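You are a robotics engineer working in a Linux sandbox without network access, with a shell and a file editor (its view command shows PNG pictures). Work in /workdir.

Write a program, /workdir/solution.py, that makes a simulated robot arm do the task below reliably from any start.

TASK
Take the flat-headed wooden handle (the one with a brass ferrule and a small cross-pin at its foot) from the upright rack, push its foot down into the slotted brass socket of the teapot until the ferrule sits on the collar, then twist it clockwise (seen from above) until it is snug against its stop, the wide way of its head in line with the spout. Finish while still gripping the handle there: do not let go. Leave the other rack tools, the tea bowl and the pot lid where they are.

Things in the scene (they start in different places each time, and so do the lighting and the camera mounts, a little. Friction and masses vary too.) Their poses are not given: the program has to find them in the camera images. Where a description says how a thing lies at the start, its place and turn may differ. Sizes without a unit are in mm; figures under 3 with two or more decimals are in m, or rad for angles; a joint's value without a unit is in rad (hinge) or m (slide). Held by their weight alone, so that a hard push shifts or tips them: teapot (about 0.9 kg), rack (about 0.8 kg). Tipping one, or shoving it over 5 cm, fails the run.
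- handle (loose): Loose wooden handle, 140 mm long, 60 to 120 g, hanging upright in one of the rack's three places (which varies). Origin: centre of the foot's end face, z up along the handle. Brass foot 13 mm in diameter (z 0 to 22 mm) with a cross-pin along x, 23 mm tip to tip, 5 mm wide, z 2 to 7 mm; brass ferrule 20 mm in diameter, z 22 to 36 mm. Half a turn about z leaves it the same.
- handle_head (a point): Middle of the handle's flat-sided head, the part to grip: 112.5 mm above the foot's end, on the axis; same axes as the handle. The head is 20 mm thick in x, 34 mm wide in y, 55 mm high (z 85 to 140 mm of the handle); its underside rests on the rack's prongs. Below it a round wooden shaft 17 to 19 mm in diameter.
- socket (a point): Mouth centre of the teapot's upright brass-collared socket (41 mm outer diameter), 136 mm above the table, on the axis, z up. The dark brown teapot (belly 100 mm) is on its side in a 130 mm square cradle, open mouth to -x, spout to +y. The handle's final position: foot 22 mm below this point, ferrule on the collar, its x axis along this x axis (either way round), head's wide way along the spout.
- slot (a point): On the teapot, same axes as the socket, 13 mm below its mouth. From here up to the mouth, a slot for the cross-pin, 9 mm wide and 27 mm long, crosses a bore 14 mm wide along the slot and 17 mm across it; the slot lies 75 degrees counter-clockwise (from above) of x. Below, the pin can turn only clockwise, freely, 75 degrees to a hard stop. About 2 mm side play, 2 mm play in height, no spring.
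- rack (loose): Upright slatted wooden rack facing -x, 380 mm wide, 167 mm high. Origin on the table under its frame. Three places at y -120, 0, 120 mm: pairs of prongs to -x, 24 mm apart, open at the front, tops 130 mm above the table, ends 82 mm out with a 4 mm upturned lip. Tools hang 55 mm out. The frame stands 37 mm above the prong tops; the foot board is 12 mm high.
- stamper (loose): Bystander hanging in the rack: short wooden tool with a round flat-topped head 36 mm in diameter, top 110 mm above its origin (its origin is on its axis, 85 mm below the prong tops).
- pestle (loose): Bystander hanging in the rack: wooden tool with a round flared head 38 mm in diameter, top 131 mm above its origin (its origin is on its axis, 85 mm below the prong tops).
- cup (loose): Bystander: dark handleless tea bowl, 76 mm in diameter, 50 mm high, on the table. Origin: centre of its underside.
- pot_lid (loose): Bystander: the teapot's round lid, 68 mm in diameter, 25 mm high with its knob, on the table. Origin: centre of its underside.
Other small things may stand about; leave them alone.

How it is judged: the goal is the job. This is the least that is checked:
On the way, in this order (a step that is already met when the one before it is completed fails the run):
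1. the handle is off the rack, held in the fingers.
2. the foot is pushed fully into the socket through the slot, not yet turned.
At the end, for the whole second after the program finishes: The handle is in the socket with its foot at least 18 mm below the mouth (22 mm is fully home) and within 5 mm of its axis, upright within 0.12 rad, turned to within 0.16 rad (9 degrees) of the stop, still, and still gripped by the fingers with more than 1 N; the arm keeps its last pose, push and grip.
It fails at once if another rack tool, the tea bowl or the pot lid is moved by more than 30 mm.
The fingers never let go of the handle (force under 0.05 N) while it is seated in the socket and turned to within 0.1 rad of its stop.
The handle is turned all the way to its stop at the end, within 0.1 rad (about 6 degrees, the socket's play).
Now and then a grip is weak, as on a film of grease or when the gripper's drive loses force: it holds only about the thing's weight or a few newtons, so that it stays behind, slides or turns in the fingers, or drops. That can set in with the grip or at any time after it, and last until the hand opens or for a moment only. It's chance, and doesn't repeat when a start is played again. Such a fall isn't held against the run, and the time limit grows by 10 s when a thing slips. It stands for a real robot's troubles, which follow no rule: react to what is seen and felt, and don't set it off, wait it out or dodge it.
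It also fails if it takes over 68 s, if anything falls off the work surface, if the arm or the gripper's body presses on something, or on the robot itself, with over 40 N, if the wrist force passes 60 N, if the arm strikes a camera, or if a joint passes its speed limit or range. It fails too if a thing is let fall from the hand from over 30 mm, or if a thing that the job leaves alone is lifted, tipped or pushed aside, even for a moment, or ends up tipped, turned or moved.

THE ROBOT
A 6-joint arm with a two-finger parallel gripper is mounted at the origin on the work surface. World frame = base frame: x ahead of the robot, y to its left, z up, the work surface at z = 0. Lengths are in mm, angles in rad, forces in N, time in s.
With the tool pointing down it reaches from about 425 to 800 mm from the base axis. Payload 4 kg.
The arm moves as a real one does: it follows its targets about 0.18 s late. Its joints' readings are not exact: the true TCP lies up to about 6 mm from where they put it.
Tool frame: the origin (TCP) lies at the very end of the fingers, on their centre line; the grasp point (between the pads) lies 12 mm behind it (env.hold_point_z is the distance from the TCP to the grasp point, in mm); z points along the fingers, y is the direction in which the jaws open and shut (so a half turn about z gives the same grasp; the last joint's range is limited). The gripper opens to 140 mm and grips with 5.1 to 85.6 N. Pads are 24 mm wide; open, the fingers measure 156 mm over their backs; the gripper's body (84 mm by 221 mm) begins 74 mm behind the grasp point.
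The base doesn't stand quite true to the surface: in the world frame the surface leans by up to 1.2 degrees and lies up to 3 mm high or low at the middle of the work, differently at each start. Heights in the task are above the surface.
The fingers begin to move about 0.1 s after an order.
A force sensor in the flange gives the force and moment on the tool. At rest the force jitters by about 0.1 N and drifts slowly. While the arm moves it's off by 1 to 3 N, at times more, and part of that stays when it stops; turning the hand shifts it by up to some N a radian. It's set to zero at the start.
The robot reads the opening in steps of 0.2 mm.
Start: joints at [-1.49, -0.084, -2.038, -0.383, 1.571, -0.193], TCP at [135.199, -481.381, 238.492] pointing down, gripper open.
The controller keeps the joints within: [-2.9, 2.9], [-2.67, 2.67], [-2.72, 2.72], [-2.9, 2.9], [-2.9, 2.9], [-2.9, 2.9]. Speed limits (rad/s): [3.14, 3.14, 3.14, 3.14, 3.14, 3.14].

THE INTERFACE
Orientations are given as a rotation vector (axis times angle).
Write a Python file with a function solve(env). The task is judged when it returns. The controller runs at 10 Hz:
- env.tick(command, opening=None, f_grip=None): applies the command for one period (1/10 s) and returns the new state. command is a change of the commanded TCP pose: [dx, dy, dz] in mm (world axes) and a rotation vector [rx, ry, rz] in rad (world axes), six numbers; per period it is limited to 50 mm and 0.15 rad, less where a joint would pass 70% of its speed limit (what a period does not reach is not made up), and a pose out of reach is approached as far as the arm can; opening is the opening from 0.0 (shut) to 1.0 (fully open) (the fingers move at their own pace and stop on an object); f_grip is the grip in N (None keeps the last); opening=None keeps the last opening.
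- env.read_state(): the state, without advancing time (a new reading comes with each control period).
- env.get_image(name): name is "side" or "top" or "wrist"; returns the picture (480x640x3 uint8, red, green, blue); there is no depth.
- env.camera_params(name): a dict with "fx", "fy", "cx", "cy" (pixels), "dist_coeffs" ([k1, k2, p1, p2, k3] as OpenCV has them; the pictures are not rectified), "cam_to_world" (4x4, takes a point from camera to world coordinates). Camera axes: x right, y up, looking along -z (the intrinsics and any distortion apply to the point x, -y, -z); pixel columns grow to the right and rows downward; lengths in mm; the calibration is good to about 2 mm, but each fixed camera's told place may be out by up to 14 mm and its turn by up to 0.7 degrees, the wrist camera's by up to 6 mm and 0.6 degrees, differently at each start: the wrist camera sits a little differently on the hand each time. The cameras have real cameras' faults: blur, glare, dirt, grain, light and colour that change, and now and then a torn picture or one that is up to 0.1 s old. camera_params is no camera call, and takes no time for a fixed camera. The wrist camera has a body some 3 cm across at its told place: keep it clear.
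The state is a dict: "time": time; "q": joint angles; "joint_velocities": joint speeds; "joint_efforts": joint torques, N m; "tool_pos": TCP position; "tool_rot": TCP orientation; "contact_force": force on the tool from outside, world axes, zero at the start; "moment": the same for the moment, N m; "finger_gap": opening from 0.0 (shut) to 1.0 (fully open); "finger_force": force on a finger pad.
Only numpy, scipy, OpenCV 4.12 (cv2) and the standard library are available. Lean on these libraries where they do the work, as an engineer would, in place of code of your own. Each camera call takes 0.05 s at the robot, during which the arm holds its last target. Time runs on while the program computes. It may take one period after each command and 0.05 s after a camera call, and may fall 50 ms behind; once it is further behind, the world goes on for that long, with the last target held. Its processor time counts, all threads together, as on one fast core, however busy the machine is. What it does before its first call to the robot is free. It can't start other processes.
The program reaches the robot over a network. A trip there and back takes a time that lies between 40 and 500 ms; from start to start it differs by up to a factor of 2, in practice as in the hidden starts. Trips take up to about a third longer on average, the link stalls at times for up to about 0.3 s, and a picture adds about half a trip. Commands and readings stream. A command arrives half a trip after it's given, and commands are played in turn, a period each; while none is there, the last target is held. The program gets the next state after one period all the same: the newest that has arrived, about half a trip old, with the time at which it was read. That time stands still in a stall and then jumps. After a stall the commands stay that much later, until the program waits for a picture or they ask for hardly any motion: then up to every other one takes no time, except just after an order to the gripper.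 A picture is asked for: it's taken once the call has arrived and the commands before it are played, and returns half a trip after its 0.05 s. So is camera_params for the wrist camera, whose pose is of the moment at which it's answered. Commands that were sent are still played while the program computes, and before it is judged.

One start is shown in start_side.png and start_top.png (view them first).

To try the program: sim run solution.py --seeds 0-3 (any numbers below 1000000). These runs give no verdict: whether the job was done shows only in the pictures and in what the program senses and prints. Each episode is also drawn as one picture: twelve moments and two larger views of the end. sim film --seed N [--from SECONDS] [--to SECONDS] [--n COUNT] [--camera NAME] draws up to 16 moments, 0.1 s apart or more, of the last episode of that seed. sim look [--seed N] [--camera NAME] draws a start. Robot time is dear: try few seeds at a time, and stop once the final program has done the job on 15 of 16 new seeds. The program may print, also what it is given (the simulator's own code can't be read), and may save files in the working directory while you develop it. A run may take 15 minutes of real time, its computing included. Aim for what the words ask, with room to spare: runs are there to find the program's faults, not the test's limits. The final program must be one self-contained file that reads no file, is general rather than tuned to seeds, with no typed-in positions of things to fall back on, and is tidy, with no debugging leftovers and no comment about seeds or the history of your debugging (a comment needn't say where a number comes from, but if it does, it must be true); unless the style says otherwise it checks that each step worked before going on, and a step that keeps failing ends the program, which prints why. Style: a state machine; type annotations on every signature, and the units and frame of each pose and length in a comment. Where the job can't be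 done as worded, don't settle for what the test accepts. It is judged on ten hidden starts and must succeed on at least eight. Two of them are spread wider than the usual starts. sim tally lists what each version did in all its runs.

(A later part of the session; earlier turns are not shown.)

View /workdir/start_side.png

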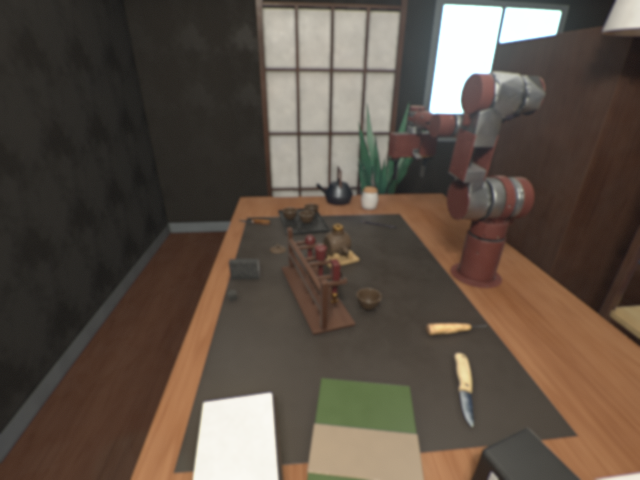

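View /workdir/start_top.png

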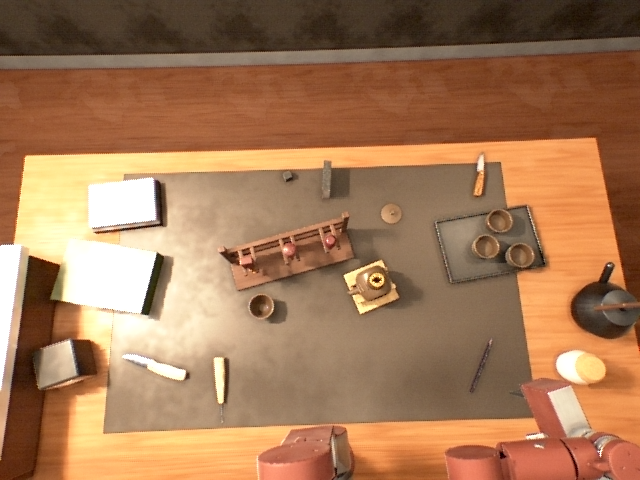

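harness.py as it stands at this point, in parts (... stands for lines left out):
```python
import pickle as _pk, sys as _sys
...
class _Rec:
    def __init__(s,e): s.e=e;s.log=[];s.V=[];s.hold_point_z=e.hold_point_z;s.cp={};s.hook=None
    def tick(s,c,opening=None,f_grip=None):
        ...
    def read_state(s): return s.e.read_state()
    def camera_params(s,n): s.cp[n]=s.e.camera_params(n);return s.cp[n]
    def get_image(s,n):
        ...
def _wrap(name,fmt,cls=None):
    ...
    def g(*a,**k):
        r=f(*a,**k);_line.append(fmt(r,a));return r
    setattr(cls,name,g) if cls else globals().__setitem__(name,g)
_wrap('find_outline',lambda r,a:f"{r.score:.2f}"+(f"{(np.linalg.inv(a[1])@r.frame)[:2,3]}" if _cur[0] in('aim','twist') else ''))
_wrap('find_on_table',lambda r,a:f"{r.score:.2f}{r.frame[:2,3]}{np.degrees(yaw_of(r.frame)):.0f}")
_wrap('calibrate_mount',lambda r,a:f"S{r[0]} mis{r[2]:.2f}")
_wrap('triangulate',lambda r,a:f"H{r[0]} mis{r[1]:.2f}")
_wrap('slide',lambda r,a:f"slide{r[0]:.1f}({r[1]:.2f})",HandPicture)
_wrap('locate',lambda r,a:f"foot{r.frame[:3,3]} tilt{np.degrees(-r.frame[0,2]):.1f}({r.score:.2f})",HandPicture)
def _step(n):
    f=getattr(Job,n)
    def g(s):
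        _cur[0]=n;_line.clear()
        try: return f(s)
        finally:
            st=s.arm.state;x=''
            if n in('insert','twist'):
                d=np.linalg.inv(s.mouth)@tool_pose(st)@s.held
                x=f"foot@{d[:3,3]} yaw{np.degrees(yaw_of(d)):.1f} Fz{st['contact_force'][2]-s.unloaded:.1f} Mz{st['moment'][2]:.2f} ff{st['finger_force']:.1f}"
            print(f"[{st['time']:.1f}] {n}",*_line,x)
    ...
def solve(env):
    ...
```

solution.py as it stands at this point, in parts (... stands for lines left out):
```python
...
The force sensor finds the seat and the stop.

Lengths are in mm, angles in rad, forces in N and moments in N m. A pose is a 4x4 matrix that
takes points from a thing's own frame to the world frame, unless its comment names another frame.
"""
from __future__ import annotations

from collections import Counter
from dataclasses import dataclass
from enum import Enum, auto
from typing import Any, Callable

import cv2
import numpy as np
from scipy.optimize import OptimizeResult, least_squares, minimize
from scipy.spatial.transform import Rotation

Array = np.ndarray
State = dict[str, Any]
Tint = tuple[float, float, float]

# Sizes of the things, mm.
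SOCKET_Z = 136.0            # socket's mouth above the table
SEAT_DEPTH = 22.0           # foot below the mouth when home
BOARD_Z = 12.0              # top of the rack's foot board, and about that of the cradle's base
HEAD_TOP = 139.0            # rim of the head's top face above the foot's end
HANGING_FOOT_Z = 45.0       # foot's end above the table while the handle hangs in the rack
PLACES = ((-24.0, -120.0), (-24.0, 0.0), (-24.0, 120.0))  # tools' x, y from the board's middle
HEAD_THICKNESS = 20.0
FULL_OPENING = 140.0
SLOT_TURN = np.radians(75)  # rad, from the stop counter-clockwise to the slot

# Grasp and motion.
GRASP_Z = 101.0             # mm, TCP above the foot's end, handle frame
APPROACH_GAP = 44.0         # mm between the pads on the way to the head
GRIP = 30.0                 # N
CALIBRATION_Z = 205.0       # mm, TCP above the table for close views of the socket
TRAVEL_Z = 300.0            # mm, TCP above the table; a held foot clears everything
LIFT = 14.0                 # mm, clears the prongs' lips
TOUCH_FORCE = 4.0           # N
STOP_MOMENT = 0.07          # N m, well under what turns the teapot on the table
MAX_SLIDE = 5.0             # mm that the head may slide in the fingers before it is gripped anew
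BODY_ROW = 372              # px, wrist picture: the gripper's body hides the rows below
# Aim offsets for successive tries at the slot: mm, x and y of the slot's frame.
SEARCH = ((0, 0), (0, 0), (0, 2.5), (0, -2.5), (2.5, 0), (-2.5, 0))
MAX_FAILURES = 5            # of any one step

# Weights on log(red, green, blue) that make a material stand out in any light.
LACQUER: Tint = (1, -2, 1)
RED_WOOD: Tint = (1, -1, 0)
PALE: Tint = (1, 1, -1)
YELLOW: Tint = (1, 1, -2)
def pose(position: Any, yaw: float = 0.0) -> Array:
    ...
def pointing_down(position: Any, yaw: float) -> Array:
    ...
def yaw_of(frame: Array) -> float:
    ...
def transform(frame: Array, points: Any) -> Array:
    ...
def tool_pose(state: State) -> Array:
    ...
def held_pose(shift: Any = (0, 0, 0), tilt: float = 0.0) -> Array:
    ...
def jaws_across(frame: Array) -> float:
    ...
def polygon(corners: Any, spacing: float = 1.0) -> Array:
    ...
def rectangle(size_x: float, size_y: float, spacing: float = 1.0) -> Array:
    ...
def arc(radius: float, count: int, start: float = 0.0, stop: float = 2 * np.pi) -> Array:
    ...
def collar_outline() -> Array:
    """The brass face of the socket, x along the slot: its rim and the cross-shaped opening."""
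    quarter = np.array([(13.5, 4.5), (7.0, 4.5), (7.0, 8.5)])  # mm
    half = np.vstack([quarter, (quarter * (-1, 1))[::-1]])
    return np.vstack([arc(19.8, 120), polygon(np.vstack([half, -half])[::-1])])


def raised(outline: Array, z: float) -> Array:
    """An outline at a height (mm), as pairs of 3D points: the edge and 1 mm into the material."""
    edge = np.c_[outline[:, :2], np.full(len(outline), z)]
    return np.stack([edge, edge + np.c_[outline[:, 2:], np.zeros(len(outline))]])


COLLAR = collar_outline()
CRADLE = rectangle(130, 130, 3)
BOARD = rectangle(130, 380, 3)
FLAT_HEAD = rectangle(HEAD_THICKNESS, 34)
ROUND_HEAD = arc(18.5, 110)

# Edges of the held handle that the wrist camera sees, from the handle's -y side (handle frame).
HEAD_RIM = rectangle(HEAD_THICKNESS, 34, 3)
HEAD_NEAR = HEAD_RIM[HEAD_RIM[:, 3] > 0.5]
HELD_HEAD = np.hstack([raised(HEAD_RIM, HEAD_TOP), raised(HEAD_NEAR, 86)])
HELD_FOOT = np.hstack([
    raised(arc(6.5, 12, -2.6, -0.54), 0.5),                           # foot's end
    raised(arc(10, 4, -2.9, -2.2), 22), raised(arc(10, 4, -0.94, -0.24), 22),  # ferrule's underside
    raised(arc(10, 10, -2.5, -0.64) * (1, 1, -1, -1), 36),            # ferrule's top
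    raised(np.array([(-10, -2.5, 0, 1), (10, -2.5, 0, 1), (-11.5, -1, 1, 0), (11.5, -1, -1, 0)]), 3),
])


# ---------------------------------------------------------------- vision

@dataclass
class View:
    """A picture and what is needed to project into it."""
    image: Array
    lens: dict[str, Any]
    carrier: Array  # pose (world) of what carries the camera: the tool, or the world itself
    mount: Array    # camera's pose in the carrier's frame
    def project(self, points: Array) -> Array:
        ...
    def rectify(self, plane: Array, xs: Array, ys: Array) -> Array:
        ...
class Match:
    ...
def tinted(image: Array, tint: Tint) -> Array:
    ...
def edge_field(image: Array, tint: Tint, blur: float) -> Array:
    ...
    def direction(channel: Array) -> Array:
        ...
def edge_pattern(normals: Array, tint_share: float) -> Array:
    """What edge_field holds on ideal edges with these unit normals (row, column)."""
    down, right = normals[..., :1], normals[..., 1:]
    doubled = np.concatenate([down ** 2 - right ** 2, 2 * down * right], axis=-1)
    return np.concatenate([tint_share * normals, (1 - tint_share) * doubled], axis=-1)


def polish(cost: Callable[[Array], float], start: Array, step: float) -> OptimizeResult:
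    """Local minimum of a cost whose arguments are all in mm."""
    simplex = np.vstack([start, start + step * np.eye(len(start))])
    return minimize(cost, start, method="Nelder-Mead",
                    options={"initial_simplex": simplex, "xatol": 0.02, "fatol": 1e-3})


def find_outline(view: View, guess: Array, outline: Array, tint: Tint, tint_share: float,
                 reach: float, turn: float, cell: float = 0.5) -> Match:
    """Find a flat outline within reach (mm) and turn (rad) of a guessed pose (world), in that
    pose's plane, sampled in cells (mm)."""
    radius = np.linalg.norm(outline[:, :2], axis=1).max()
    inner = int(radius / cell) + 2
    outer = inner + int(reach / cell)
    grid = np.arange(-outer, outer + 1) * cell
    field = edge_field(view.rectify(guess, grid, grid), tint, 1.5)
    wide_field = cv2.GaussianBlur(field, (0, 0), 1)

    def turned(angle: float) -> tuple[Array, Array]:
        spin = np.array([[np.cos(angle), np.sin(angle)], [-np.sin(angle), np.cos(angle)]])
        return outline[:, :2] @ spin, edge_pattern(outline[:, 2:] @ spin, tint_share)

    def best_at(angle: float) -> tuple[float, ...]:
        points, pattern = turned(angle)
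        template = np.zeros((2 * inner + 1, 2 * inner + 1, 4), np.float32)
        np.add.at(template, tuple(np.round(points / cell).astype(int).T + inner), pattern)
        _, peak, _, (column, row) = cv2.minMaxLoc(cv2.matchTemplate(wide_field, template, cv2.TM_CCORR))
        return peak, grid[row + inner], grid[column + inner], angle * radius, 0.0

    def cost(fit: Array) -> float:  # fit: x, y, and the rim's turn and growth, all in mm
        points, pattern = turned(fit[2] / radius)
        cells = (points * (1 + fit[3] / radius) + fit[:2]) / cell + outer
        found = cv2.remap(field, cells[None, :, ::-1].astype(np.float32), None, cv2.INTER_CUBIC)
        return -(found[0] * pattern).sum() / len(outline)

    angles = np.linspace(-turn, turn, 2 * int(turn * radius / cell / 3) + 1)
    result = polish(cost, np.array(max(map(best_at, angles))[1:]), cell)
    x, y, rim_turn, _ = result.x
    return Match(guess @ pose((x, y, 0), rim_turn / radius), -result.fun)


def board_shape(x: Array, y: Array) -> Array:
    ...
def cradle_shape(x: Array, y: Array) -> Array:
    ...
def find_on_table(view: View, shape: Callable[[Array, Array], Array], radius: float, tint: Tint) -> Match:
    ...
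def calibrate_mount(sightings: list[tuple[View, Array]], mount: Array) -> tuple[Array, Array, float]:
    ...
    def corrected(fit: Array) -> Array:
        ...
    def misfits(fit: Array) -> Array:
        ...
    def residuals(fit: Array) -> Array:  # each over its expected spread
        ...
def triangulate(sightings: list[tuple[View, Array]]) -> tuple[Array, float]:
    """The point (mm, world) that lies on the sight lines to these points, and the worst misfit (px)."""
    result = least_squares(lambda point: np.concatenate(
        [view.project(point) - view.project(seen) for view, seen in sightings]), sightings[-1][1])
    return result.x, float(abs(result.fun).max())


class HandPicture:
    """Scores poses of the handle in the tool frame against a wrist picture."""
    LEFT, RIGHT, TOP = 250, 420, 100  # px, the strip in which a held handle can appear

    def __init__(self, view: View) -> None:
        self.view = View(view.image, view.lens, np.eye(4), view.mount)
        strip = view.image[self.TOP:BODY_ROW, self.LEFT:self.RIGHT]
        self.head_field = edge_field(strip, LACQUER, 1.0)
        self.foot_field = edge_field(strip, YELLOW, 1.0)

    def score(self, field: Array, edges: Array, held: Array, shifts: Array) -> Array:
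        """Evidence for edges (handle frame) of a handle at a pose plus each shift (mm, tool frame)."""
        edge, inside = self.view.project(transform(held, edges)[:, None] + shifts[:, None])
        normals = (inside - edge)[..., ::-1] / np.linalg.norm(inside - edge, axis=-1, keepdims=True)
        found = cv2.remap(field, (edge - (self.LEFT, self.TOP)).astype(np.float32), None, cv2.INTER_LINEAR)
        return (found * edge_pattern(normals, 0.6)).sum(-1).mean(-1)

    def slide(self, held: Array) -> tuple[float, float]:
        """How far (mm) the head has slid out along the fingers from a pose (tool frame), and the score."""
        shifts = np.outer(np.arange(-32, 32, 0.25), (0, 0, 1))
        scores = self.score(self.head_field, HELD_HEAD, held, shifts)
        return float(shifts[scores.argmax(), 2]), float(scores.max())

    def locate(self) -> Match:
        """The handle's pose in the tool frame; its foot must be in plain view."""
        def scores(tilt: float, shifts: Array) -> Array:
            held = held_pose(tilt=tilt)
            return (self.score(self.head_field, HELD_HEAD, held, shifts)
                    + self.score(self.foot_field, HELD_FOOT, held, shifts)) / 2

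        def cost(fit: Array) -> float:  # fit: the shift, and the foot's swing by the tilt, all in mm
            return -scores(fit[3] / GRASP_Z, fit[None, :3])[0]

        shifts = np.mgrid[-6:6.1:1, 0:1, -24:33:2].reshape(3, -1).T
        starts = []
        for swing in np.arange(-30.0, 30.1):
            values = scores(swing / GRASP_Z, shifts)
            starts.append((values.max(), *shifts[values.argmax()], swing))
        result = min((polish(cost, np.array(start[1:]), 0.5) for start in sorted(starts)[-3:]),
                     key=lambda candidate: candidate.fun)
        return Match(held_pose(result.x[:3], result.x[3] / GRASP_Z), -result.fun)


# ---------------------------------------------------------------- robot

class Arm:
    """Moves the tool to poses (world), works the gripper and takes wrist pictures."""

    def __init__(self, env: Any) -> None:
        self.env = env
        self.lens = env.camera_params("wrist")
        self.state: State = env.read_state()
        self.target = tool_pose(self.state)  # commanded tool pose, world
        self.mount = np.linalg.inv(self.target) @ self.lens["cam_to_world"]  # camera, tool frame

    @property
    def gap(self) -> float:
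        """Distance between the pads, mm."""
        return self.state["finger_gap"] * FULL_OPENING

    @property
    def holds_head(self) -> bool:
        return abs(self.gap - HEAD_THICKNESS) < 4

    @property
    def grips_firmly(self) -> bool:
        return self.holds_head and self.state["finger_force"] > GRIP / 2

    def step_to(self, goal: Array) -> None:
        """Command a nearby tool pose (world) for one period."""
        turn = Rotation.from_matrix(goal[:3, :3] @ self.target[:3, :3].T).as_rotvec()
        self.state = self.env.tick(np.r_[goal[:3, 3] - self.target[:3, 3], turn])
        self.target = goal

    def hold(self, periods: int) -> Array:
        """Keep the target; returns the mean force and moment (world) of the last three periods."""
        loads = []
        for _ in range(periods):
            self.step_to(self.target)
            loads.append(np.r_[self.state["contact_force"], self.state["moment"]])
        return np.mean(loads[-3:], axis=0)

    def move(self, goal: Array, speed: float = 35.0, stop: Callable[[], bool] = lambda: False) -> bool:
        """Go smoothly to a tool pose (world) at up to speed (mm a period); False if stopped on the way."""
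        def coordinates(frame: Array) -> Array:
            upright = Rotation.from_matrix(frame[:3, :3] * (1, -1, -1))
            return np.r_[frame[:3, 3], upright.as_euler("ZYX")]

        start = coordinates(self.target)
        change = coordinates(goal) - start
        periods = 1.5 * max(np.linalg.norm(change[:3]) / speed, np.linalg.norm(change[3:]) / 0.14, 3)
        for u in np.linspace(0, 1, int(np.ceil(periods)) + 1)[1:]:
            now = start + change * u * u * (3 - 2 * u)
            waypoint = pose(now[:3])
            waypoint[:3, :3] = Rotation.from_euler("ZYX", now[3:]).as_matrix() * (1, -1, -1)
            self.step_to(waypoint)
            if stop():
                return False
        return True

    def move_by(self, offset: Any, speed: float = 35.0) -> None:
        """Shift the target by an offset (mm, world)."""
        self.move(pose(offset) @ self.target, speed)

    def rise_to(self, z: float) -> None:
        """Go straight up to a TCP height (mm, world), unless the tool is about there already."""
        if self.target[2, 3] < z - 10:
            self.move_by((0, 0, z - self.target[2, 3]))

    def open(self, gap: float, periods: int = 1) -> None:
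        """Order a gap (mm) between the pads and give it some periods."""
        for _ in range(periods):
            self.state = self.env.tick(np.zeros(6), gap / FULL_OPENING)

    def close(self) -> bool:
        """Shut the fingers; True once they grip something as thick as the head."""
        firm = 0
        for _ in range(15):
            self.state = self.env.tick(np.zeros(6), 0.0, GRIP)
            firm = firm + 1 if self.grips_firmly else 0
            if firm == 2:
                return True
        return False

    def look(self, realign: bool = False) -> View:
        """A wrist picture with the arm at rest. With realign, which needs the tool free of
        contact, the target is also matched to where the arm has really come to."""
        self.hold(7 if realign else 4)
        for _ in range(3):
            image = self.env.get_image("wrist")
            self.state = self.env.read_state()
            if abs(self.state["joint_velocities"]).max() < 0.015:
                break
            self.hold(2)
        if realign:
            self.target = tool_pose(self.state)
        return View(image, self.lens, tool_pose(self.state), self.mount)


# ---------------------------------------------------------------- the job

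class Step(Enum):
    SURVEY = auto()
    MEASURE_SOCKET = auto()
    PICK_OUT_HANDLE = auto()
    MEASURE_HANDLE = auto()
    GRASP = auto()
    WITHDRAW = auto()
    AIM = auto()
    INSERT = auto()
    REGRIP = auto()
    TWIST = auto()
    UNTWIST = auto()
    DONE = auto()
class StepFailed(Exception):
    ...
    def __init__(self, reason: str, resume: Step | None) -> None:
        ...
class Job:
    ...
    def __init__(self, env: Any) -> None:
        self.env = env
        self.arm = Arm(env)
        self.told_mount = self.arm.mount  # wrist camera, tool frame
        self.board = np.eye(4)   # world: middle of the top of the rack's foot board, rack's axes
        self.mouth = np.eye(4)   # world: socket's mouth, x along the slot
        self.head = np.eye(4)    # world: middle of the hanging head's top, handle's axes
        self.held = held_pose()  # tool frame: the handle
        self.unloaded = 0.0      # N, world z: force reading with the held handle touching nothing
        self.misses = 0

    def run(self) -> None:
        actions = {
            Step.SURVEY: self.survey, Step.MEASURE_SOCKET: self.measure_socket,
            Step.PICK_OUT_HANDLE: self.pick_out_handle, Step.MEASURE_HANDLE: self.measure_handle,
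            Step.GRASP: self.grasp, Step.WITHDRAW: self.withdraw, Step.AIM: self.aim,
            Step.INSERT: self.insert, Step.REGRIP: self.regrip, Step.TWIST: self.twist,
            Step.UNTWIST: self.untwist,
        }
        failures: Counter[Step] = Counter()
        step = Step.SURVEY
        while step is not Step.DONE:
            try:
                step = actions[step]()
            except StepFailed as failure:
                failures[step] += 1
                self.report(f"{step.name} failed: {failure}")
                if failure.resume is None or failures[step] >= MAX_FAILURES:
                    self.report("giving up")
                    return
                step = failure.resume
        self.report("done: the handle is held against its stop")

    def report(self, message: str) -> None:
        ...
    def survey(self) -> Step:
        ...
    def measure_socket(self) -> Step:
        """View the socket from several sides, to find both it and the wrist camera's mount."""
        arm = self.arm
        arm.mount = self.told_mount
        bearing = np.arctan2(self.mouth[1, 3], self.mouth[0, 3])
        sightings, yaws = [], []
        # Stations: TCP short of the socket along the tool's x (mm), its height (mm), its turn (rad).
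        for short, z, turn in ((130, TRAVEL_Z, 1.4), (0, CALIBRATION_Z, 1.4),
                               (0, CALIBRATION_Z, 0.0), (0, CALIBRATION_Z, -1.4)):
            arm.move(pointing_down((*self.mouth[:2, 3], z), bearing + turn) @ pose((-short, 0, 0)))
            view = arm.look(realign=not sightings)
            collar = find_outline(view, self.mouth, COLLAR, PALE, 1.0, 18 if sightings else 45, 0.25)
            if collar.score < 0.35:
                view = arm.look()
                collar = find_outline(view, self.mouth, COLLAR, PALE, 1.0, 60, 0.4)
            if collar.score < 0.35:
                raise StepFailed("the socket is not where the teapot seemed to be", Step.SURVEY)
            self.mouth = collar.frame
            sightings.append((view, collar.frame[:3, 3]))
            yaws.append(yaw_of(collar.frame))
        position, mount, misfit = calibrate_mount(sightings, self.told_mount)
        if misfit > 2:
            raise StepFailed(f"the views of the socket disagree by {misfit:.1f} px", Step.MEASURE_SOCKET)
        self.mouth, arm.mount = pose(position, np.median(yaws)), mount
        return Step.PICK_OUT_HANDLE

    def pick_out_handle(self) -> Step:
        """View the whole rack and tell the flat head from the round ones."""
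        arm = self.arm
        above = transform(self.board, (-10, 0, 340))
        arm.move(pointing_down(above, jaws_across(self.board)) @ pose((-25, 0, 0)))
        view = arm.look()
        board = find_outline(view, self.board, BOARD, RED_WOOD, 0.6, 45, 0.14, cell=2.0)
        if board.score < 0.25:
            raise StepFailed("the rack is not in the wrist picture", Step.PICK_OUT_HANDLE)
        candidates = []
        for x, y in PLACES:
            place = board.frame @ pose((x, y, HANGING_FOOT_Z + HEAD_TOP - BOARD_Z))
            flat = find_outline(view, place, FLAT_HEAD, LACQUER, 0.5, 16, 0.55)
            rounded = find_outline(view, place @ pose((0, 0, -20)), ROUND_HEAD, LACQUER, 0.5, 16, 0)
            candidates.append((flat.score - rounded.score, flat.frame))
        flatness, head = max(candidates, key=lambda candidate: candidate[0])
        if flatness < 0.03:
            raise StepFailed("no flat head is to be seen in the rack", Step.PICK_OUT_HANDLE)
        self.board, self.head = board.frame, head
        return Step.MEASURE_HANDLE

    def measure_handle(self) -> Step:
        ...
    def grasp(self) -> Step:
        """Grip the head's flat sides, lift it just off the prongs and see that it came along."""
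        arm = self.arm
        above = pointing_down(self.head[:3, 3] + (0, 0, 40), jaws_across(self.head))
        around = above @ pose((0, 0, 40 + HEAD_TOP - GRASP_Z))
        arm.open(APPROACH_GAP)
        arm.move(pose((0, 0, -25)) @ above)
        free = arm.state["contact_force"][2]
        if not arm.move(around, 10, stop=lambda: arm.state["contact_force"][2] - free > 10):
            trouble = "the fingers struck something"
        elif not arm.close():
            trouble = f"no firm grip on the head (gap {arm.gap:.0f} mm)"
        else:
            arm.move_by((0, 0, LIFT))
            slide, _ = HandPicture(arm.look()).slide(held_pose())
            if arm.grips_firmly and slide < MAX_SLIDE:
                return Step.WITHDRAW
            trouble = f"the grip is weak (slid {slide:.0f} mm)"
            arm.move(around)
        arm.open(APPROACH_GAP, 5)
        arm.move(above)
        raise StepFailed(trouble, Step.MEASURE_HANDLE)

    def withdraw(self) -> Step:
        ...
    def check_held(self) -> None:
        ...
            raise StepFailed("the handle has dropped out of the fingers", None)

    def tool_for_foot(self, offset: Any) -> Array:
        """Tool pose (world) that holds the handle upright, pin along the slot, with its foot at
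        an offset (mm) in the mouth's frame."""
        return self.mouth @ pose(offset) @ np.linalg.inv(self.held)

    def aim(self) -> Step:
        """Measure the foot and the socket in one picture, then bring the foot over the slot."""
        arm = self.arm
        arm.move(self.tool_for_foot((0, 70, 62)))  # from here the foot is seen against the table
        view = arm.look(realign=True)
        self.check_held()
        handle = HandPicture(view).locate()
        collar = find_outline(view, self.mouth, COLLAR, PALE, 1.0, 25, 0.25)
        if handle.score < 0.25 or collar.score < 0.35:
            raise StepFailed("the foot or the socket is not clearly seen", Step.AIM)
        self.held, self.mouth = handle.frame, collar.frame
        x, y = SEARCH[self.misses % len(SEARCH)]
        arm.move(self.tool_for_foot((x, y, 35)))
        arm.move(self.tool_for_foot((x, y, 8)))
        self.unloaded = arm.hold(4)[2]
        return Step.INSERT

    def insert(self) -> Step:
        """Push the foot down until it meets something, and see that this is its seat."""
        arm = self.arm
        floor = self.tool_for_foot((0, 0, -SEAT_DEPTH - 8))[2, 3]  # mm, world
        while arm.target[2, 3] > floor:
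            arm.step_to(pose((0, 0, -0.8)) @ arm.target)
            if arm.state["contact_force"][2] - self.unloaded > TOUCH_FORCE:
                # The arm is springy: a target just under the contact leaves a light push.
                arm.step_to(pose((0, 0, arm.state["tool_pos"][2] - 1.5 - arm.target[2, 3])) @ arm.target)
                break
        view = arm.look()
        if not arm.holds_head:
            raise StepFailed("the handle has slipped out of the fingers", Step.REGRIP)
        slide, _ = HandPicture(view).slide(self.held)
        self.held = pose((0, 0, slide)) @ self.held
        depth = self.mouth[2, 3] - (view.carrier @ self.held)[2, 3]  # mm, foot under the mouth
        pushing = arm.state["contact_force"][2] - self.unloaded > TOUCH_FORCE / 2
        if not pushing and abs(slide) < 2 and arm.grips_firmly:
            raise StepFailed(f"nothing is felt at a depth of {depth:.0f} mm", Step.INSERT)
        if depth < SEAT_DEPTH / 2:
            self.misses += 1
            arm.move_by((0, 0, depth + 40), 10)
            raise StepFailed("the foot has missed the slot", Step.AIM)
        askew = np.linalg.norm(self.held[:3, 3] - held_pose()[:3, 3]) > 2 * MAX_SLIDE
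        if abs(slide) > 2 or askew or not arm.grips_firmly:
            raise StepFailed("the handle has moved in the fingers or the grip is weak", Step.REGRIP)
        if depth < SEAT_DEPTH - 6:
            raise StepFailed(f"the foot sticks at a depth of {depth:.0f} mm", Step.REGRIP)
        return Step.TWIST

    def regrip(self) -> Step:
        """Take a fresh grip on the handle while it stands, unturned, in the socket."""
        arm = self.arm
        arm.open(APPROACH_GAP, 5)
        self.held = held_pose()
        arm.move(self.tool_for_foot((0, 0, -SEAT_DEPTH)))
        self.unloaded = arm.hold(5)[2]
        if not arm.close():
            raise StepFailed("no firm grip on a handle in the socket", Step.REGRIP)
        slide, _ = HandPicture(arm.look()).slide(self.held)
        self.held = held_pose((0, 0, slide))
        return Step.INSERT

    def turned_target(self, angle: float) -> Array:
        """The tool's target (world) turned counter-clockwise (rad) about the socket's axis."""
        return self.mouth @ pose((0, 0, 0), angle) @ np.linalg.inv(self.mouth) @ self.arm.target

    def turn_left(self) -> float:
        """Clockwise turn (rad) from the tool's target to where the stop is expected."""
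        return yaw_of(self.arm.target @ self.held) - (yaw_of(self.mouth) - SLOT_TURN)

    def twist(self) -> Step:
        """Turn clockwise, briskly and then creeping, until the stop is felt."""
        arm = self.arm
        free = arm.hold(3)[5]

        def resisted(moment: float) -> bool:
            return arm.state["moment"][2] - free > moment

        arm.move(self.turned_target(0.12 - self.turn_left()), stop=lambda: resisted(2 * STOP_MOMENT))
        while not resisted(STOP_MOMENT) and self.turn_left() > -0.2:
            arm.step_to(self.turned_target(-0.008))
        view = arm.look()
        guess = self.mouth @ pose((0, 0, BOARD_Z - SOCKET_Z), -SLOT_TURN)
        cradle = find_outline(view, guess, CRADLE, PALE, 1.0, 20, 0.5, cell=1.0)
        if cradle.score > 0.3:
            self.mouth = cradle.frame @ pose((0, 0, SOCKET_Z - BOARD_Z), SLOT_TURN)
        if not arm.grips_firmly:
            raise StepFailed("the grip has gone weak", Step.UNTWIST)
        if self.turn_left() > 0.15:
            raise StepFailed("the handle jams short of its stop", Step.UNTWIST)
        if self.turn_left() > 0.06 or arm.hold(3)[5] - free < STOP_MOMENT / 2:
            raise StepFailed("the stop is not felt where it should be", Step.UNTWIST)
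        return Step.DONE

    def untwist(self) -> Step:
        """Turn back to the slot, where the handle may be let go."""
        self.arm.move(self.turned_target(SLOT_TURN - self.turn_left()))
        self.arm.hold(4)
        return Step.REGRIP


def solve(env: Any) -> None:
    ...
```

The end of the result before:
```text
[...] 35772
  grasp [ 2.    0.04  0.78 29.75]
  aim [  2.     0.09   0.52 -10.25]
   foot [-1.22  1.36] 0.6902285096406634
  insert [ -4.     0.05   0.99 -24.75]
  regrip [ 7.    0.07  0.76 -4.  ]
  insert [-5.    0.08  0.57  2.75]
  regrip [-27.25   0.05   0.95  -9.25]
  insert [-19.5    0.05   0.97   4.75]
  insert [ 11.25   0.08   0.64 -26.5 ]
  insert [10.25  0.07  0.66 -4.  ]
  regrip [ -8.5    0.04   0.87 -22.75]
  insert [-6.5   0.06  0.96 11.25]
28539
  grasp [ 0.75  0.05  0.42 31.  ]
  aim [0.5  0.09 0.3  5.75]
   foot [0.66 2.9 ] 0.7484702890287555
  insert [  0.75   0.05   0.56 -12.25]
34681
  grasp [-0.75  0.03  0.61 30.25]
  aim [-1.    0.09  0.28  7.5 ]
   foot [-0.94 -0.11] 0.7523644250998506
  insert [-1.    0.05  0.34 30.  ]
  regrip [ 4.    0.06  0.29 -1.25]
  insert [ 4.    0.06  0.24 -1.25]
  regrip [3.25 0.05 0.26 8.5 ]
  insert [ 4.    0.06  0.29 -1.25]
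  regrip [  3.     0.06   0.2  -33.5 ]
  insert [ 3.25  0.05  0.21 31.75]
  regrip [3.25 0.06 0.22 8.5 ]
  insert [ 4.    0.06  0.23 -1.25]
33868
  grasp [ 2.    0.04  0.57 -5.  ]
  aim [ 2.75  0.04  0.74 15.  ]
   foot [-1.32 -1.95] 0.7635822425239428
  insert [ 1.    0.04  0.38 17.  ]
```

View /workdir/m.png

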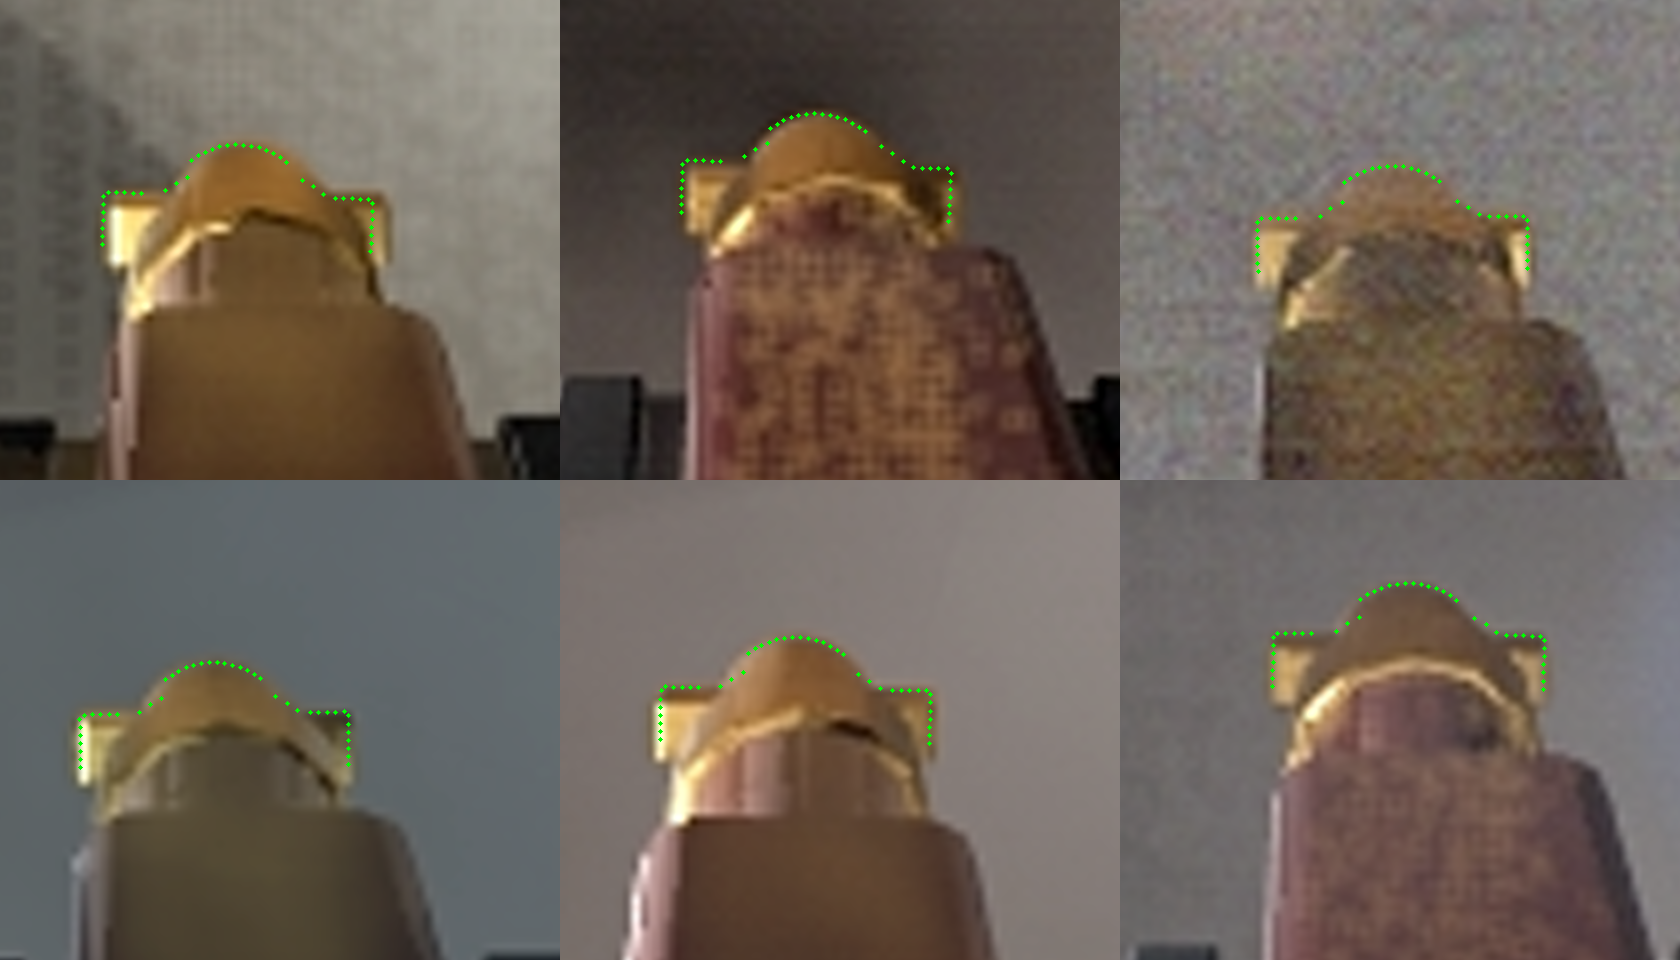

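```bash
cd /workdir; cat > t.py <<'E'
from solution import *
import pickle,time
np.set_printoptions(precision=2,suppress=True,linewidth=200)
def head_position(view,held):
    hand=View(view.image,view.lens,np.eye(4),view.mount)
    slides=np.arange(-34,32,.5)
    def rows(y,z): return hand.project(transform(held,(0,y,z))+np.outer(slides,(0,0,1)))[:,1]
    c=int(hand.project(transform(held,(0,-17,120)))[0])
    im=view.image.astype('f4')
    band=im.mean(1,keepdims=True);band-=cv2.medianBlur(band,5)
    col=im[:,c-17:c+18].mean(1,keepdims=True)
    col=cv2.GaussianBlur(col,(0,0),2.5)
    red=np.gradient(tinted(col+15,LACQUER)[:,0]); lum=abs(np.gradient(tinted(col+15,(1,1,1))[:,0]))/8
    r=np.arange(480)
    a=np.interp(rows(-17,137),r,red+.3*np.minimum(lum,.015));b=np.interp(rows(-17,86),r,np.minimum(abs(red)+lum,.015)); 
    body=hand.project(np.array([42,0,-86.]))[1]
    f=rows(17,138);cc=np.interp(f,r,np.minimum(np.maximum(-red,0)+lum,.02));cc=np.where(f<body-6,cc,.008)
    s=a+.6*b+.6*cc
    i=s.argmax();o=s[abs(slides-slides[i])>7]
    return slides[i],s[i]*10,o.max()/s[i],slides[abs(slides-slides[i])>7][o.argmax()],body
for k in (31958,31673,35772,28539,34681,33868):
    D=pickle.load(open(f'r/{k}.pk','rb'));print(k)
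    for v in D['V']:
        if v['step'] in('grasp','aim','insert','regrip'):
            view=View(v['im'],D['cp']['wrist'],tool_pose(v['s']),v['mount'])
            print(' ',v['step'],np.array(head_position(view,held_pose())))
E
python3 t.py
```

```text
31958
  grasp [ -1.     0.33   0.51  31.5  258.48]
  grasp [ -3.     0.33   0.45   4.5  258.48]
  aim [ -4.     0.62   0.39  18.   258.48]
  insert [ -2.     0.42   0.84  31.5  258.48]
31673
  grasp [ -9.5    0.38   0.75   2.   245.83]
  aim [  0.5    0.85   0.23  30.   245.83]
  insert [  1.5    0.46   0.47  19.   245.83]
  regrip [  3.     0.5    0.5   19.   245.83]
  insert [  3.     0.47   0.49  18.5  245.83]
  regrip [  3.     0.54   0.44  30.   245.83]
  insert [  3.     0.51   0.45  17.5  245.83]
  regrip [  3.     0.5    0.45  30.   245.83]
  insert [  3.     0.48   0.47  31.5  245.83]
35772
  grasp [  3.5    0.33   0.74  31.   268.27]
  aim [  2.     0.51   0.34  12.5  268.27]
  insert [-24.     0.34   0.78  23.5  268.27]
  regrip [  9.     0.27   0.93  -3.   268.27]
  insert [ -5.     0.33   0.7    2.5  268.27]
  regrip [ 10.     0.28   0.99  -7.5  268.27]
  insert [-33.     0.29   0.94   7.   268.27]
  insert [ 11.     0.41   0.53  -1.5  268.27]
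  insert [ 10.5    0.3    0.83  -3.   268.27]
  regrip [-23.5    0.25   0.95  27.   268.27]
  insert [ 11.     0.26   0.87  -6.5  268.27]
28539
  grasp [  0.5    0.28   0.56  14.5  266.46]
  aim [  0.5    0.57   0.38   8.   266.46]
  insert [  1.5    0.35   0.58 -12.   266.46]
34681
  grasp [  0.     0.2    0.88 -10.   270.26]
  aim [ -1.     0.55   0.35  27.5  270.26]
  insert [ -1.     0.37   0.44  31.5  270.26]
  regrip [  4.     0.41   0.34  11.5  270.26]
  insert [  4.     0.4    0.37  31.5  270.26]
  regrip [  3.     0.4    0.39  10.5  270.26]
  insert [  3.5    0.4    0.37  31.5  270.26]
  regrip [  3.     0.41   0.36  10.5  270.26]
  insert [  3.     0.4    0.38  31.5  270.26]
  regrip [  3.     0.41   0.38  10.5  270.26]
  insert [  4.     0.4    0.37  31.5  270.26]
33868
  grasp [  2.     0.24   0.85  -5.5  260.88]
  aim [  3.     0.35   0.64  14.   260.88]
  insert [  1.     0.29   0.48  15.   260.88]
```

```bash
cd /workdir; python3 - <<'E'
s=open('solution.py').read()
def rep(a,b):
    global s
    assert s.count(a)==1,a
    s=s.replace(a,b)
def between(a,b,new):
    global s
    i=s.index(a);j=s.index(b,i);s=s[:i]+new+s[j:]
rep("HEAD_TOP = 139.0            # rim of the head's top face above the foot's end","HEAD_TOP = 136.0            # where the camera sees the head's rounded top, above the foot's end")
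rep("GRASP_Z = 101.0 ","GRASP_Z = 98.0  ")
rep("STOP_MOMENT = 0.07 ","SEAT_FORCE = 4.5            # N, the push that is kept up on the seat\nSTIFFNESS = 6.0             # N/mm, about the arm's when it pushes down\nSTOP_MOMENT = 0.08 ")
between("MAX_SLIDE =","# Aim offsets","MAX_SLIDE = 6.0             # mm, a slide in the fingers that the aim can bear\n")
between("def raised(","COLLAR = ",'''def foot_outline(eye: Array) -> Array:
    """Silhouette of the foot, the pin and the ferrule on the plane of the foot's end, as seen
    from a point (mm, handle frame) above the handle and to its -y side."""
    def cast(outline: Array, z: float) -> Array:
        return np.c_[eye[:2] + (outline[:, :2] - eye[:2]) * eye[2] / (eye[2] - z), outline[:, 2:]]

    pin, ferrule = rectangle(23, 5, 0.7), arc(10, 30, -np.pi, 0)
    pin_tips = pin[(abs(pin[:, 0]) > 8) & (pin[:, 3] > -0.5)]
    shoulders = ferrule[(abs(ferrule[:, 0]) > 4.5) & (abs(ferrule[:, 0]) < 7)]
    return np.vstack([arc(6.5, 14, -2.3, -0.84), cast(pin_tips, 2), cast(shoulders, 22)])


''')
between("\n# Edges of the held handle","\n\n# ---------------------------------------------------------------- vision","")
between("def polish(","def find_outline","")
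rep('''    result = polish(cost, np.array(max(map(best_at, angles))[1:]), cell)
''','''    start = np.array(max(map(best_at, angles))[1:])
    result = minimize(cost, start, method="Nelder-Mead", options={
        "initial_simplex": np.vstack([start, start + cell * np.eye(4)]), "xatol": 0.02, "fatol": 1e-3})
''')
rep("OptimizeResult, ","")
rep("from collections import Counter","from collections import Counter, deque")
between("class HandPicture","# ---------------------------------------------------------------- robot",'''def head_pixels(view: View, z: float, slides: Array) -> Array:
    """Pixels of the point at a height (mm, handle frame) on the held head's near side, for each
    slide (mm) out along the fingers from the planned grasp."""
    points = transform(held_pose(), (0, -17, z)) + np.outer(slides, (0, 0, 1))
    return view.project(transform(view.carrier, points))


def head_stayed_behind(before: View, after: View) -> bool:
    """Whether the head has slid out along the fingers between two pictures in the same light."""
    column, row = head_pixels(before, HEAD_TOP, np.zeros(1))[0].astype(int)
    first, second = (cv2.GaussianBlur(view.image[:, column - 22:column + 23], (0, 0), 1.2)
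                     for view in (before, after))
    # A slide moves the head's top up the picture; entry i is the likeness after i rows.
    likeness = cv2.matchTemplate(second[row - 44:row + 30], first[row - 16:row + 30],
                                 cv2.TM_CCOEFF_NORMED)[::-1, 0]
    return bool(likeness[5:].max() > likeness[:3].max() + 0.02)


def estimate_slide(view: View) -> float:
    """Roughly how far (mm) the head has slid out along the fingers from the planned grasp, from
    the rows at which its near side begins and ends."""
    slides = np.arange(-20, 34, 0.5)
    top, bottom = head_pixels(view, HEAD_TOP - 2, slides), head_pixels(view, HEAD_TOP - 53, slides)
    column = int(top[:, 0].mean())
    strip = view.image[:, column - 17:column + 18].mean(axis=1, keepdims=True)
    strip = cv2.GaussianBlur(strip, (0, 0), 2.5) + 15
    redder = np.gradient(tinted(strip, LACQUER)[:, 0])
    contrast = np.minimum(abs(redder) + abs(np.gradient(tinted(strip, (1, 1, 1))[:, 0])) / 8, 0.015)
    rows = np.arange(len(strip))
    return float(slides[np.argmax(np.interp(top[:, 1], rows, redder)
                                  + 0.6 * np.interp(bottom[:, 1], rows, contrast))])


def locate_in_hand(view: View, slide: float) -> Match:
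    """The handle's pose in the tool frame, from where its foot is seen, for a known slide (mm)."""
    guess = held_pose((0, 0, slide))
    eye = (np.linalg.inv(guess) @ view.mount)[:3, 3]
    foot = find_outline(view, view.carrier @ guess, foot_outline(eye), YELLOW, 0.7, 25, 0, cell=0.4)
    x, y, z = (np.linalg.inv(view.carrier) @ foot.frame)[:3, 3]
    return Match(held_pose((0, y, slide), np.arctan2(x, z)), foot.score)


''')
rep("    AIM = auto()\n","    AIM = auto()\n    FEEL_FOOT = auto()\n")
rep('''        self.unloaded = 0.0 ''','''        self.slide = 0.0         # mm that the handle has slid out along the fingers
        self.slide_felt = False  # the slide has just been measured by touch
        self.unloaded = 0.0 ''')
rep('''            Step.INSERT: self.insert, Step.REGRIP: self.regrip, Step.TWIST: self.twist,
            Step.UNTWIST: self.untwist,''','''            Step.FEEL_FOOT: self.feel_foot, Step.INSERT: self.insert, Step.REGRIP: self.regrip,
            Step.TWIST: self.twist, Step.UNTWIST: self.untwist,''')
between("            arm.move_by((0, 0, LIFT))","        arm.open(APPROACH_GAP, 5)\n        arm.move(above)",'''            before = arm.look(settle=0)
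            arm.move_by((0, 0, LIFT))
            if not head_stayed_behind(before, arm.look(settle=3)) and arm.grips_firmly:
                self.held, self.slide = held_pose(), 0.0
                return Step.WITHDRAW
            trouble = "the grip is weak"
            arm.move(around)
''')
between("    def look(self","        for _ in range(3):",'''    def look(self, settle: int = 4, realign: bool = False) -> View:
        """A wrist picture, some periods on, with the arm at rest. With realign, which needs the
        tool free of contact, the target is also matched to where the arm has really come to."""
        self.hold(settle + 3 * realign)
''')
between("    def hold(self","    def move(self",'''    def hold(self, periods: int) -> None:
        for _ in range(periods):
            self.step_to(self.target)

    def load(self, settle: int = 0) -> Array:
        """Force and moment (world) on the tool, some periods on, as the mean of three readings."""
        self.hold(settle)
        readings = []
        for _ in range(3):
            self.hold(1)
            readings.append(np.r_[self.state["contact_force"], self.state["moment"]])
        return np.mean(readings, axis=0)

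''')
between("    def rise_to(","    def open(","")
between("    def aim(self","    def turned_target",'''    def aim(self) -> Step:
        """Find the foot in the picture, then the socket on about the same line of sight, so that
        the camera's errors cancel, and bring the foot just over the slot."""
        arm = self.arm
        arm.move(self.tool_for_foot((0, 70, 62)))  # from here the foot is seen against the table
        view = arm.look()
        self.check_held()
        felt, self.slide_felt = self.slide_felt, False
        seen = estimate_slide(view)
        slid = not felt and abs(seen - self.slide) > MAX_SLIDE
        if slid:
            self.slide = seen
        handle = locate_in_hand(view, self.slide)
        if handle.score < 0.35:
            raise StepFailed("the foot is not clearly seen", Step.AIM)
        self.held = handle.frame
        if slid:
            raise StepFailed(f"the handle seems to have slid {seen:.0f} mm", Step.FEEL_FOOT)
        arm.move(self.tool_for_foot((0, 0, 62)))
        collar = find_outline(arm.look(realign=True), self.mouth, COLLAR, PALE, 1.0, 25, 0.25)
        if collar.score < 0.3:
            raise StepFailed("the socket is not clearly seen", Step.AIM)
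        self.mouth = collar.frame
        arm.move(self.tool_for_foot((*SEARCH[self.misses % len(SEARCH)], 10)), 12)
        self.unloaded = arm.load(1)[2]
        return Step.INSERT

    def press(self, floor: float) -> bool:
        """Lower the tool until the handle bears on something, but not below a TCP height (mm,
        world). True if it does; a light push is then kept up."""
        arm = self.arm
        waiting = 6  # periods for the arm and its readings to catch up with the last command
        while waiting:
            at_floor = arm.target[2, 3] <= floor
            waiting -= at_floor
            arm.step_to(arm.target if at_floor else pose((0, 0, -0.9)) @ arm.target)
            if arm.state["contact_force"][2] - self.unloaded < TOUCH_FORCE:
                continue
            # The arm is springy: the push follows from how far the target lies under the contact.
            rise = arm.state["tool_pos"][2] - SEAT_FORCE / STIFFNESS - arm.target[2, 3]
            arm.step_to(pose((0, 0, rise)) @ arm.target)
            push = arm.load(4)[2] - self.unloaded
            if push > SEAT_FORCE / 3:
                arm.step_to(pose((0, 0, (push - SEAT_FORCE) / STIFFNESS)) @ arm.target)
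                return True
        return False

    def foot_depth(self) -> float:
        """How far (mm) the foot is under the socket's mouth, if the handle has not slid."""
        return self.mouth[2, 3] - (tool_pose(self.arm.state) @ self.held)[2, 3]

    def feel_foot(self) -> Step:
        """Measure a slide by setting the foot on the collar's face. A grip that is still weak
        lets the collar push the handle back to where it belongs."""
        arm = self.arm
        arm.move(self.tool_for_foot((0, 11, 45)))
        arm.move(self.tool_for_foot((0, 11, 10 + max(-self.slide, 0))), 12)
        self.unloaded = arm.load(1)[2]
        self.press(self.mouth[2, 3] + GRASP_Z + min(self.slide, 0) - 3)
        self.check_held()
        self.slide -= self.foot_depth()
        self.slide_felt = True
        self.held = held_pose((0, 0, self.slide))
        arm.move_by((0, 0, 40), 12)
        return Step.AIM

    def insert(self) -> Step:
        """Push the foot down until it meets something, and see that this is its seat."""
        arm = self.arm
        touched = self.press(self.tool_for_foot((0, 0, -SEAT_DEPTH - 6))[2, 3])
        depth = self.foot_depth()
        if not arm.holds_head:
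            raise StepFailed("the handle has slipped out of the fingers", Step.REGRIP)
        if depth < 8:
            self.misses += 1
            arm.move_by((0, 0, 45), 12)
            raise StepFailed(f"the foot has missed the slot (depth {depth:.0f} mm)", Step.AIM)
        if not touched or not arm.grips_firmly or abs(self.slide) > MAX_SLIDE:
            raise StepFailed("the grip is weak or the handle has slid in it", Step.REGRIP)
        if depth < SEAT_DEPTH - 5:
            raise StepFailed(f"the foot stops at a depth of {depth:.0f} mm", Step.REGRIP)
        return Step.TWIST

    def regrip(self) -> Step:
        """Take a fresh grip on the handle while it stands, unturned, in the socket."""
        arm = self.arm
        arm.open(APPROACH_GAP, 5)
        self.held, self.slide = held_pose(), 0.0
        arm.move(self.tool_for_foot((0, 0, -SEAT_DEPTH)))
        self.unloaded = arm.load(2)[2]
        if not arm.close():
            raise StepFailed("no firm grip on a handle in the socket", Step.REGRIP)
        return Step.INSERT

''')
between("        free = arm.hold(3)[5]","        view = arm.look()\n        guess",'''        recent: deque[float] = deque(maxlen=4)

        def jammed() -> bool:  # the sensor's zero wanders as the hand turns, so watch for a jump
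            recent.append(arm.state["moment"][2])
            return recent[-1] - recent[0] > 1.5 * STOP_MOMENT

        if not arm.move(self.turned_target(0.1 - self.turn_left()), stop=jammed):
            arm.step_to(self.turned_target(0.15))
        free = arm.load(2)[5]
        while arm.state["moment"][2] - free < STOP_MOMENT and self.turn_left() > -0.2:
            arm.step_to(self.turned_target(-0.008))
''')
rep("arm.hold(3)[5] - free","arm.load()[5] - free")
open('solution.py','w').write(s)
h=open('harness.py').read()
i=h.index("_wrap('slide'");j=h.index("def _step")
h=h[:i]+'''_wrap('estimate_slide',lambda r,a:f"slide{r:.1f}")
_wrap('head_stayed_behind',lambda r,a:f"behind={r}")
_wrap('locate_in_hand',lambda r,a:f"foot{r.frame[:3,3]}")
'''+h[j:]
h=h.replace("if n in('insert','twist'):","if n in('insert','twist','feel_foot'):").replace("ff{st['finger_force']:.1f}","ff{st['finger_force']:.1f} sl{s.slide:.1f}")
open('harness.py','w').write(h)
E
cat solution.py harness.py > dev.py; sim run dev.py --seeds 6-11 | grep -v drawn
```

```text
seed 6: ran (45.08 s, 0.54 s of it while the program computed)
  peaks (forces smoothed over 0.04 s; joint_speed as a share of its limit): {'wrist_N': 15.71, 'joint_speed': 0.49}
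  printed:
    [0.1] survey 0.76[510. 125.]8 0.76[ 485. -190.]-8 
    [10.3] measure_socket 0.89 0.78 0.80 0.80 S[ 490.34 -182.48  139.93] mis0.35 
    [12.7] pick_out_handle 0.60 0.25 0.60 0.28 0.56 0.58 0.24 
    [16.5] measure_handle 0.68 0.53 H[468.01 255.65 186.09] mis0.33 
    [20.4] grasp 
     20.4 s  GRASP failed: no firm grip on the head (gap 20 mm)
    [23.3] measure_handle 0.74 0.56 H[468.7  256.48 189.24] mis0.02 
    [26.8] grasp behind=False 
    [28.4] withdraw 
    [33.7] aim slide1.5 0.71[-1.21  0.38] foot[-0.38  1.21 98.  ] 0.67[0.86 0.11] 
    [38.4] insert foot@[ -0.41  -1.36 -19.04] yaw-0.0 Fz5.7 Mz-0.07 ff29.9 sl0.0
    [43.6] twist 0.77[-1.14  0.65] foot@[ -1.06  -1.67 -19.07] yaw-77.5 Fz6.6 Mz0.17 ff29.9 sl0.0
     43.6 s  done: the handle is held against its stop
    key 35772
seed 7: ran (36.09 s, 0.46 s of it while the program computed)
  peaks (forces smoothed over 0.04 s; joint_speed as a share of its limit): {'wrist_N': 13.8, 'joint_speed': 0.52}
  printed:
    [0.1] survey 0.77[630. 125.]16 0.75[ 420. -215.]-12 
    [9.7] measure_socket 0.87 0.82 0.80 0.81 S[ 421.36 -212.39  132.47] mis0.19 
    [12.3] pick_out_handle 0.62 0.31 0.53 0.53 0.30 0.34 0.62 
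    [15.4] measure_handle 0.59 0.50 H[598.22 121.79 182.43] mis0.26 
    [18.6] grasp behind=False 
    [20.2] withdraw 
    [24.9] aim slide-4.0 0.70[0.9  3.31] foot[-3.31 -0.9  97.94] 0.69[0.32 0.04] 
    [29.9] insert foot@[ -0.15  -1.24 -23.35] yaw0.0 Fz5.6 Mz0.05 ff29.9 sl0.0
    [34.6] twist 0.76[0.47 3.38] foot@[ -3.18  -0.86 -23.25] yaw-77.9 Fz7.1 Mz0.21 ff29.9 sl0.0
     34.6 s  done: the handle is held against its stop
    key 28539
seed 8: ran (36.44 s, 0.42 s of it while the program computed)
  peaks (forces smoothed over 0.04 s; joint_speed as a share of its limit): {'wrist_N': 15.45, 'joint_speed': 0.68}
  printed:
    [0.1] survey 0.86[595. 165.]-20 0.65[ 420. -245.]12 
    [9.5] measure_socket 0.90 0.81 0.82 0.83 S[ 423.59 -231.57  136.78] mis0.25 
    [12.3] pick_out_handle 0.64 0.29 0.60 0.56 0.28 0.32 0.54 
    [15.3] measure_handle 0.66 0.52 H[565.31 191.04 180.74] mis0.45 
    [18.5] grasp behind=False 
    [20.1] withdraw 
    [25.4] aim slide-0.5 0.74[-0.82 -0.94] foot[ 0.94  0.82 98.  ] 0.77[ 0.57 -0.06] 
    [30.2] insert foot@[ -0.8   -1.01 -20.59] yaw0.0 Fz6.1 Mz-0.07 ff29.9 sl0.0
    [35.0] twist 0.80[-0.74  0.07] foot@[ -0.47  -0.96 -20.59] yaw-77.8 Fz7.2 Mz0.21 ff29.9 sl0.0
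     35.0 s  done: the handle is held against its stop
    key 34681
seed 9: ran (38.78 s, 0.58 s of it while the program computed)
  peaks (forces smoothed over 0.04 s; joint_speed as a share of its limit): {'wrist_N': 14.71, 'joint_speed': 0.58}
  printed:
    [0.1] survey 0.71[650. 240.]4 0.55[ 440. -315.]12 
    [10.0] measure_socket 0.89 0.82 0.84 0.82 S[ 430.1  -314.75  139.53] mis0.24 
    [13.6] pick_out_handle 0.54 0.56 0.22 0.34 0.58 0.26 0.41 
    [16.8] measure_handle 0.53 0.58 H[612.48 136.24 181.31] mis1.11 
    [20.4] grasp behind=False 
    [21.9] withdraw 
    [27.6] aim slide1.0 0.70[-1.47 -1.77] foot[ 1.77  1.47 97.98] 0.73[ 0.84 -0.41] 
    [32.2] insert foot@[ -1.04  -0.93 -18.75] yaw0.0 Fz5.6 Mz-0.02 ff29.9 sl0.0
    [37.3] twist 0.83[-1.32 -0.73] foot@[  0.53  -1.3  -18.79] yaw-77.8 Fz7.8 Mz0.19 ff29.9 sl0.0
     37.3 s  done: the handle is held against its stop
    key 33868
seed 10: ran (38.45 s, 0.72 s of it while the program computed)
  peaks (forces smoothed over 0.04 s; joint_speed as a share of its limit): {'wrist_N': 13.75, 'joint_speed': 0.47}
  printed:
    [0.1] survey 0.76[615. 125.]12 0.71[ 440. -270.]-16 
    [10.4] measure_socket 0.80 0.65 0.67 0.73 S[ 447.11 -270.24  133.11] mis0.66 
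    [13.2] pick_out_handle 0.59 0.31 0.57 0.53 0.27 0.26 0.54 
    [16.3] measure_handle 0.57 0.54 H[589.58 124.91 175.99] mis0.64 
    [19.8] grasp behind=False 
    [21.4] withdraw 
    [26.4] aim slide-4.5 0.72[-0.73  2.8 ] foot[-2.8   0.73 97.96] 0.59[ 0.69 -0.23] 
    [31.7] insert foot@[ -0.33  -1.59 -24.37] yaw-0.0 Fz6.6 Mz0.05 ff29.9 sl0.0
    [37.0] twist 0.75[-0.24  0.25] foot@[ -0.33  -0.83 -24.36] yaw-77.2 Fz7.5 Mz0.15 ff30.0 sl0.0
     37.0 s  done: the handle is held against its stop
    key 36091
seed 11: ran (35.96 s, 0.82 s of it while the program computed)
  peaks (forces smoothed over 0.04 s; joint_speed as a share of its limit): {'wrist_N': 15.3, 'joint_speed': 0.63}
  printed:
    [0.1] survey 0.62[550. 135.]-4 0.59[ 335. -255.]-20 
    [10.0] measure_socket 0.82 0.80 0.77 0.77 S[ 350.36 -247.7   132.06] mis0.23 
    [12.8] pick_out_handle 0.63 0.54 0.26 0.33 0.59 0.16 0.47 
    [15.8] measure_handle 0.55 0.54 H[528.56  28.83 177.68] mis0.37 
    [19.1] grasp behind=False 
    [20.7] withdraw 
    [25.2] aim slide3.5 0.63[ 0.18 -1.77] foot[ 1.77 -0.18 97.98] 0.74[ 0.39 -0.08] 
    [29.6] insert foot@[ -0.34  -1.42 -17.4 ] yaw-0.0 Fz6.9 Mz-0.01 ff30.0 sl0.0
    [34.5] twist 0.79[1.21 0.04] foot@[ -1.01   0.98 -17.55] yaw-77.4 Fz7.0 Mz0.16 ff30.0 sl0.0
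     34.5 s  done: the handle is held against its stop
    key 29913
    weak [(22.0, 'aim', 7.7, 20.0)] 1
6 run
```

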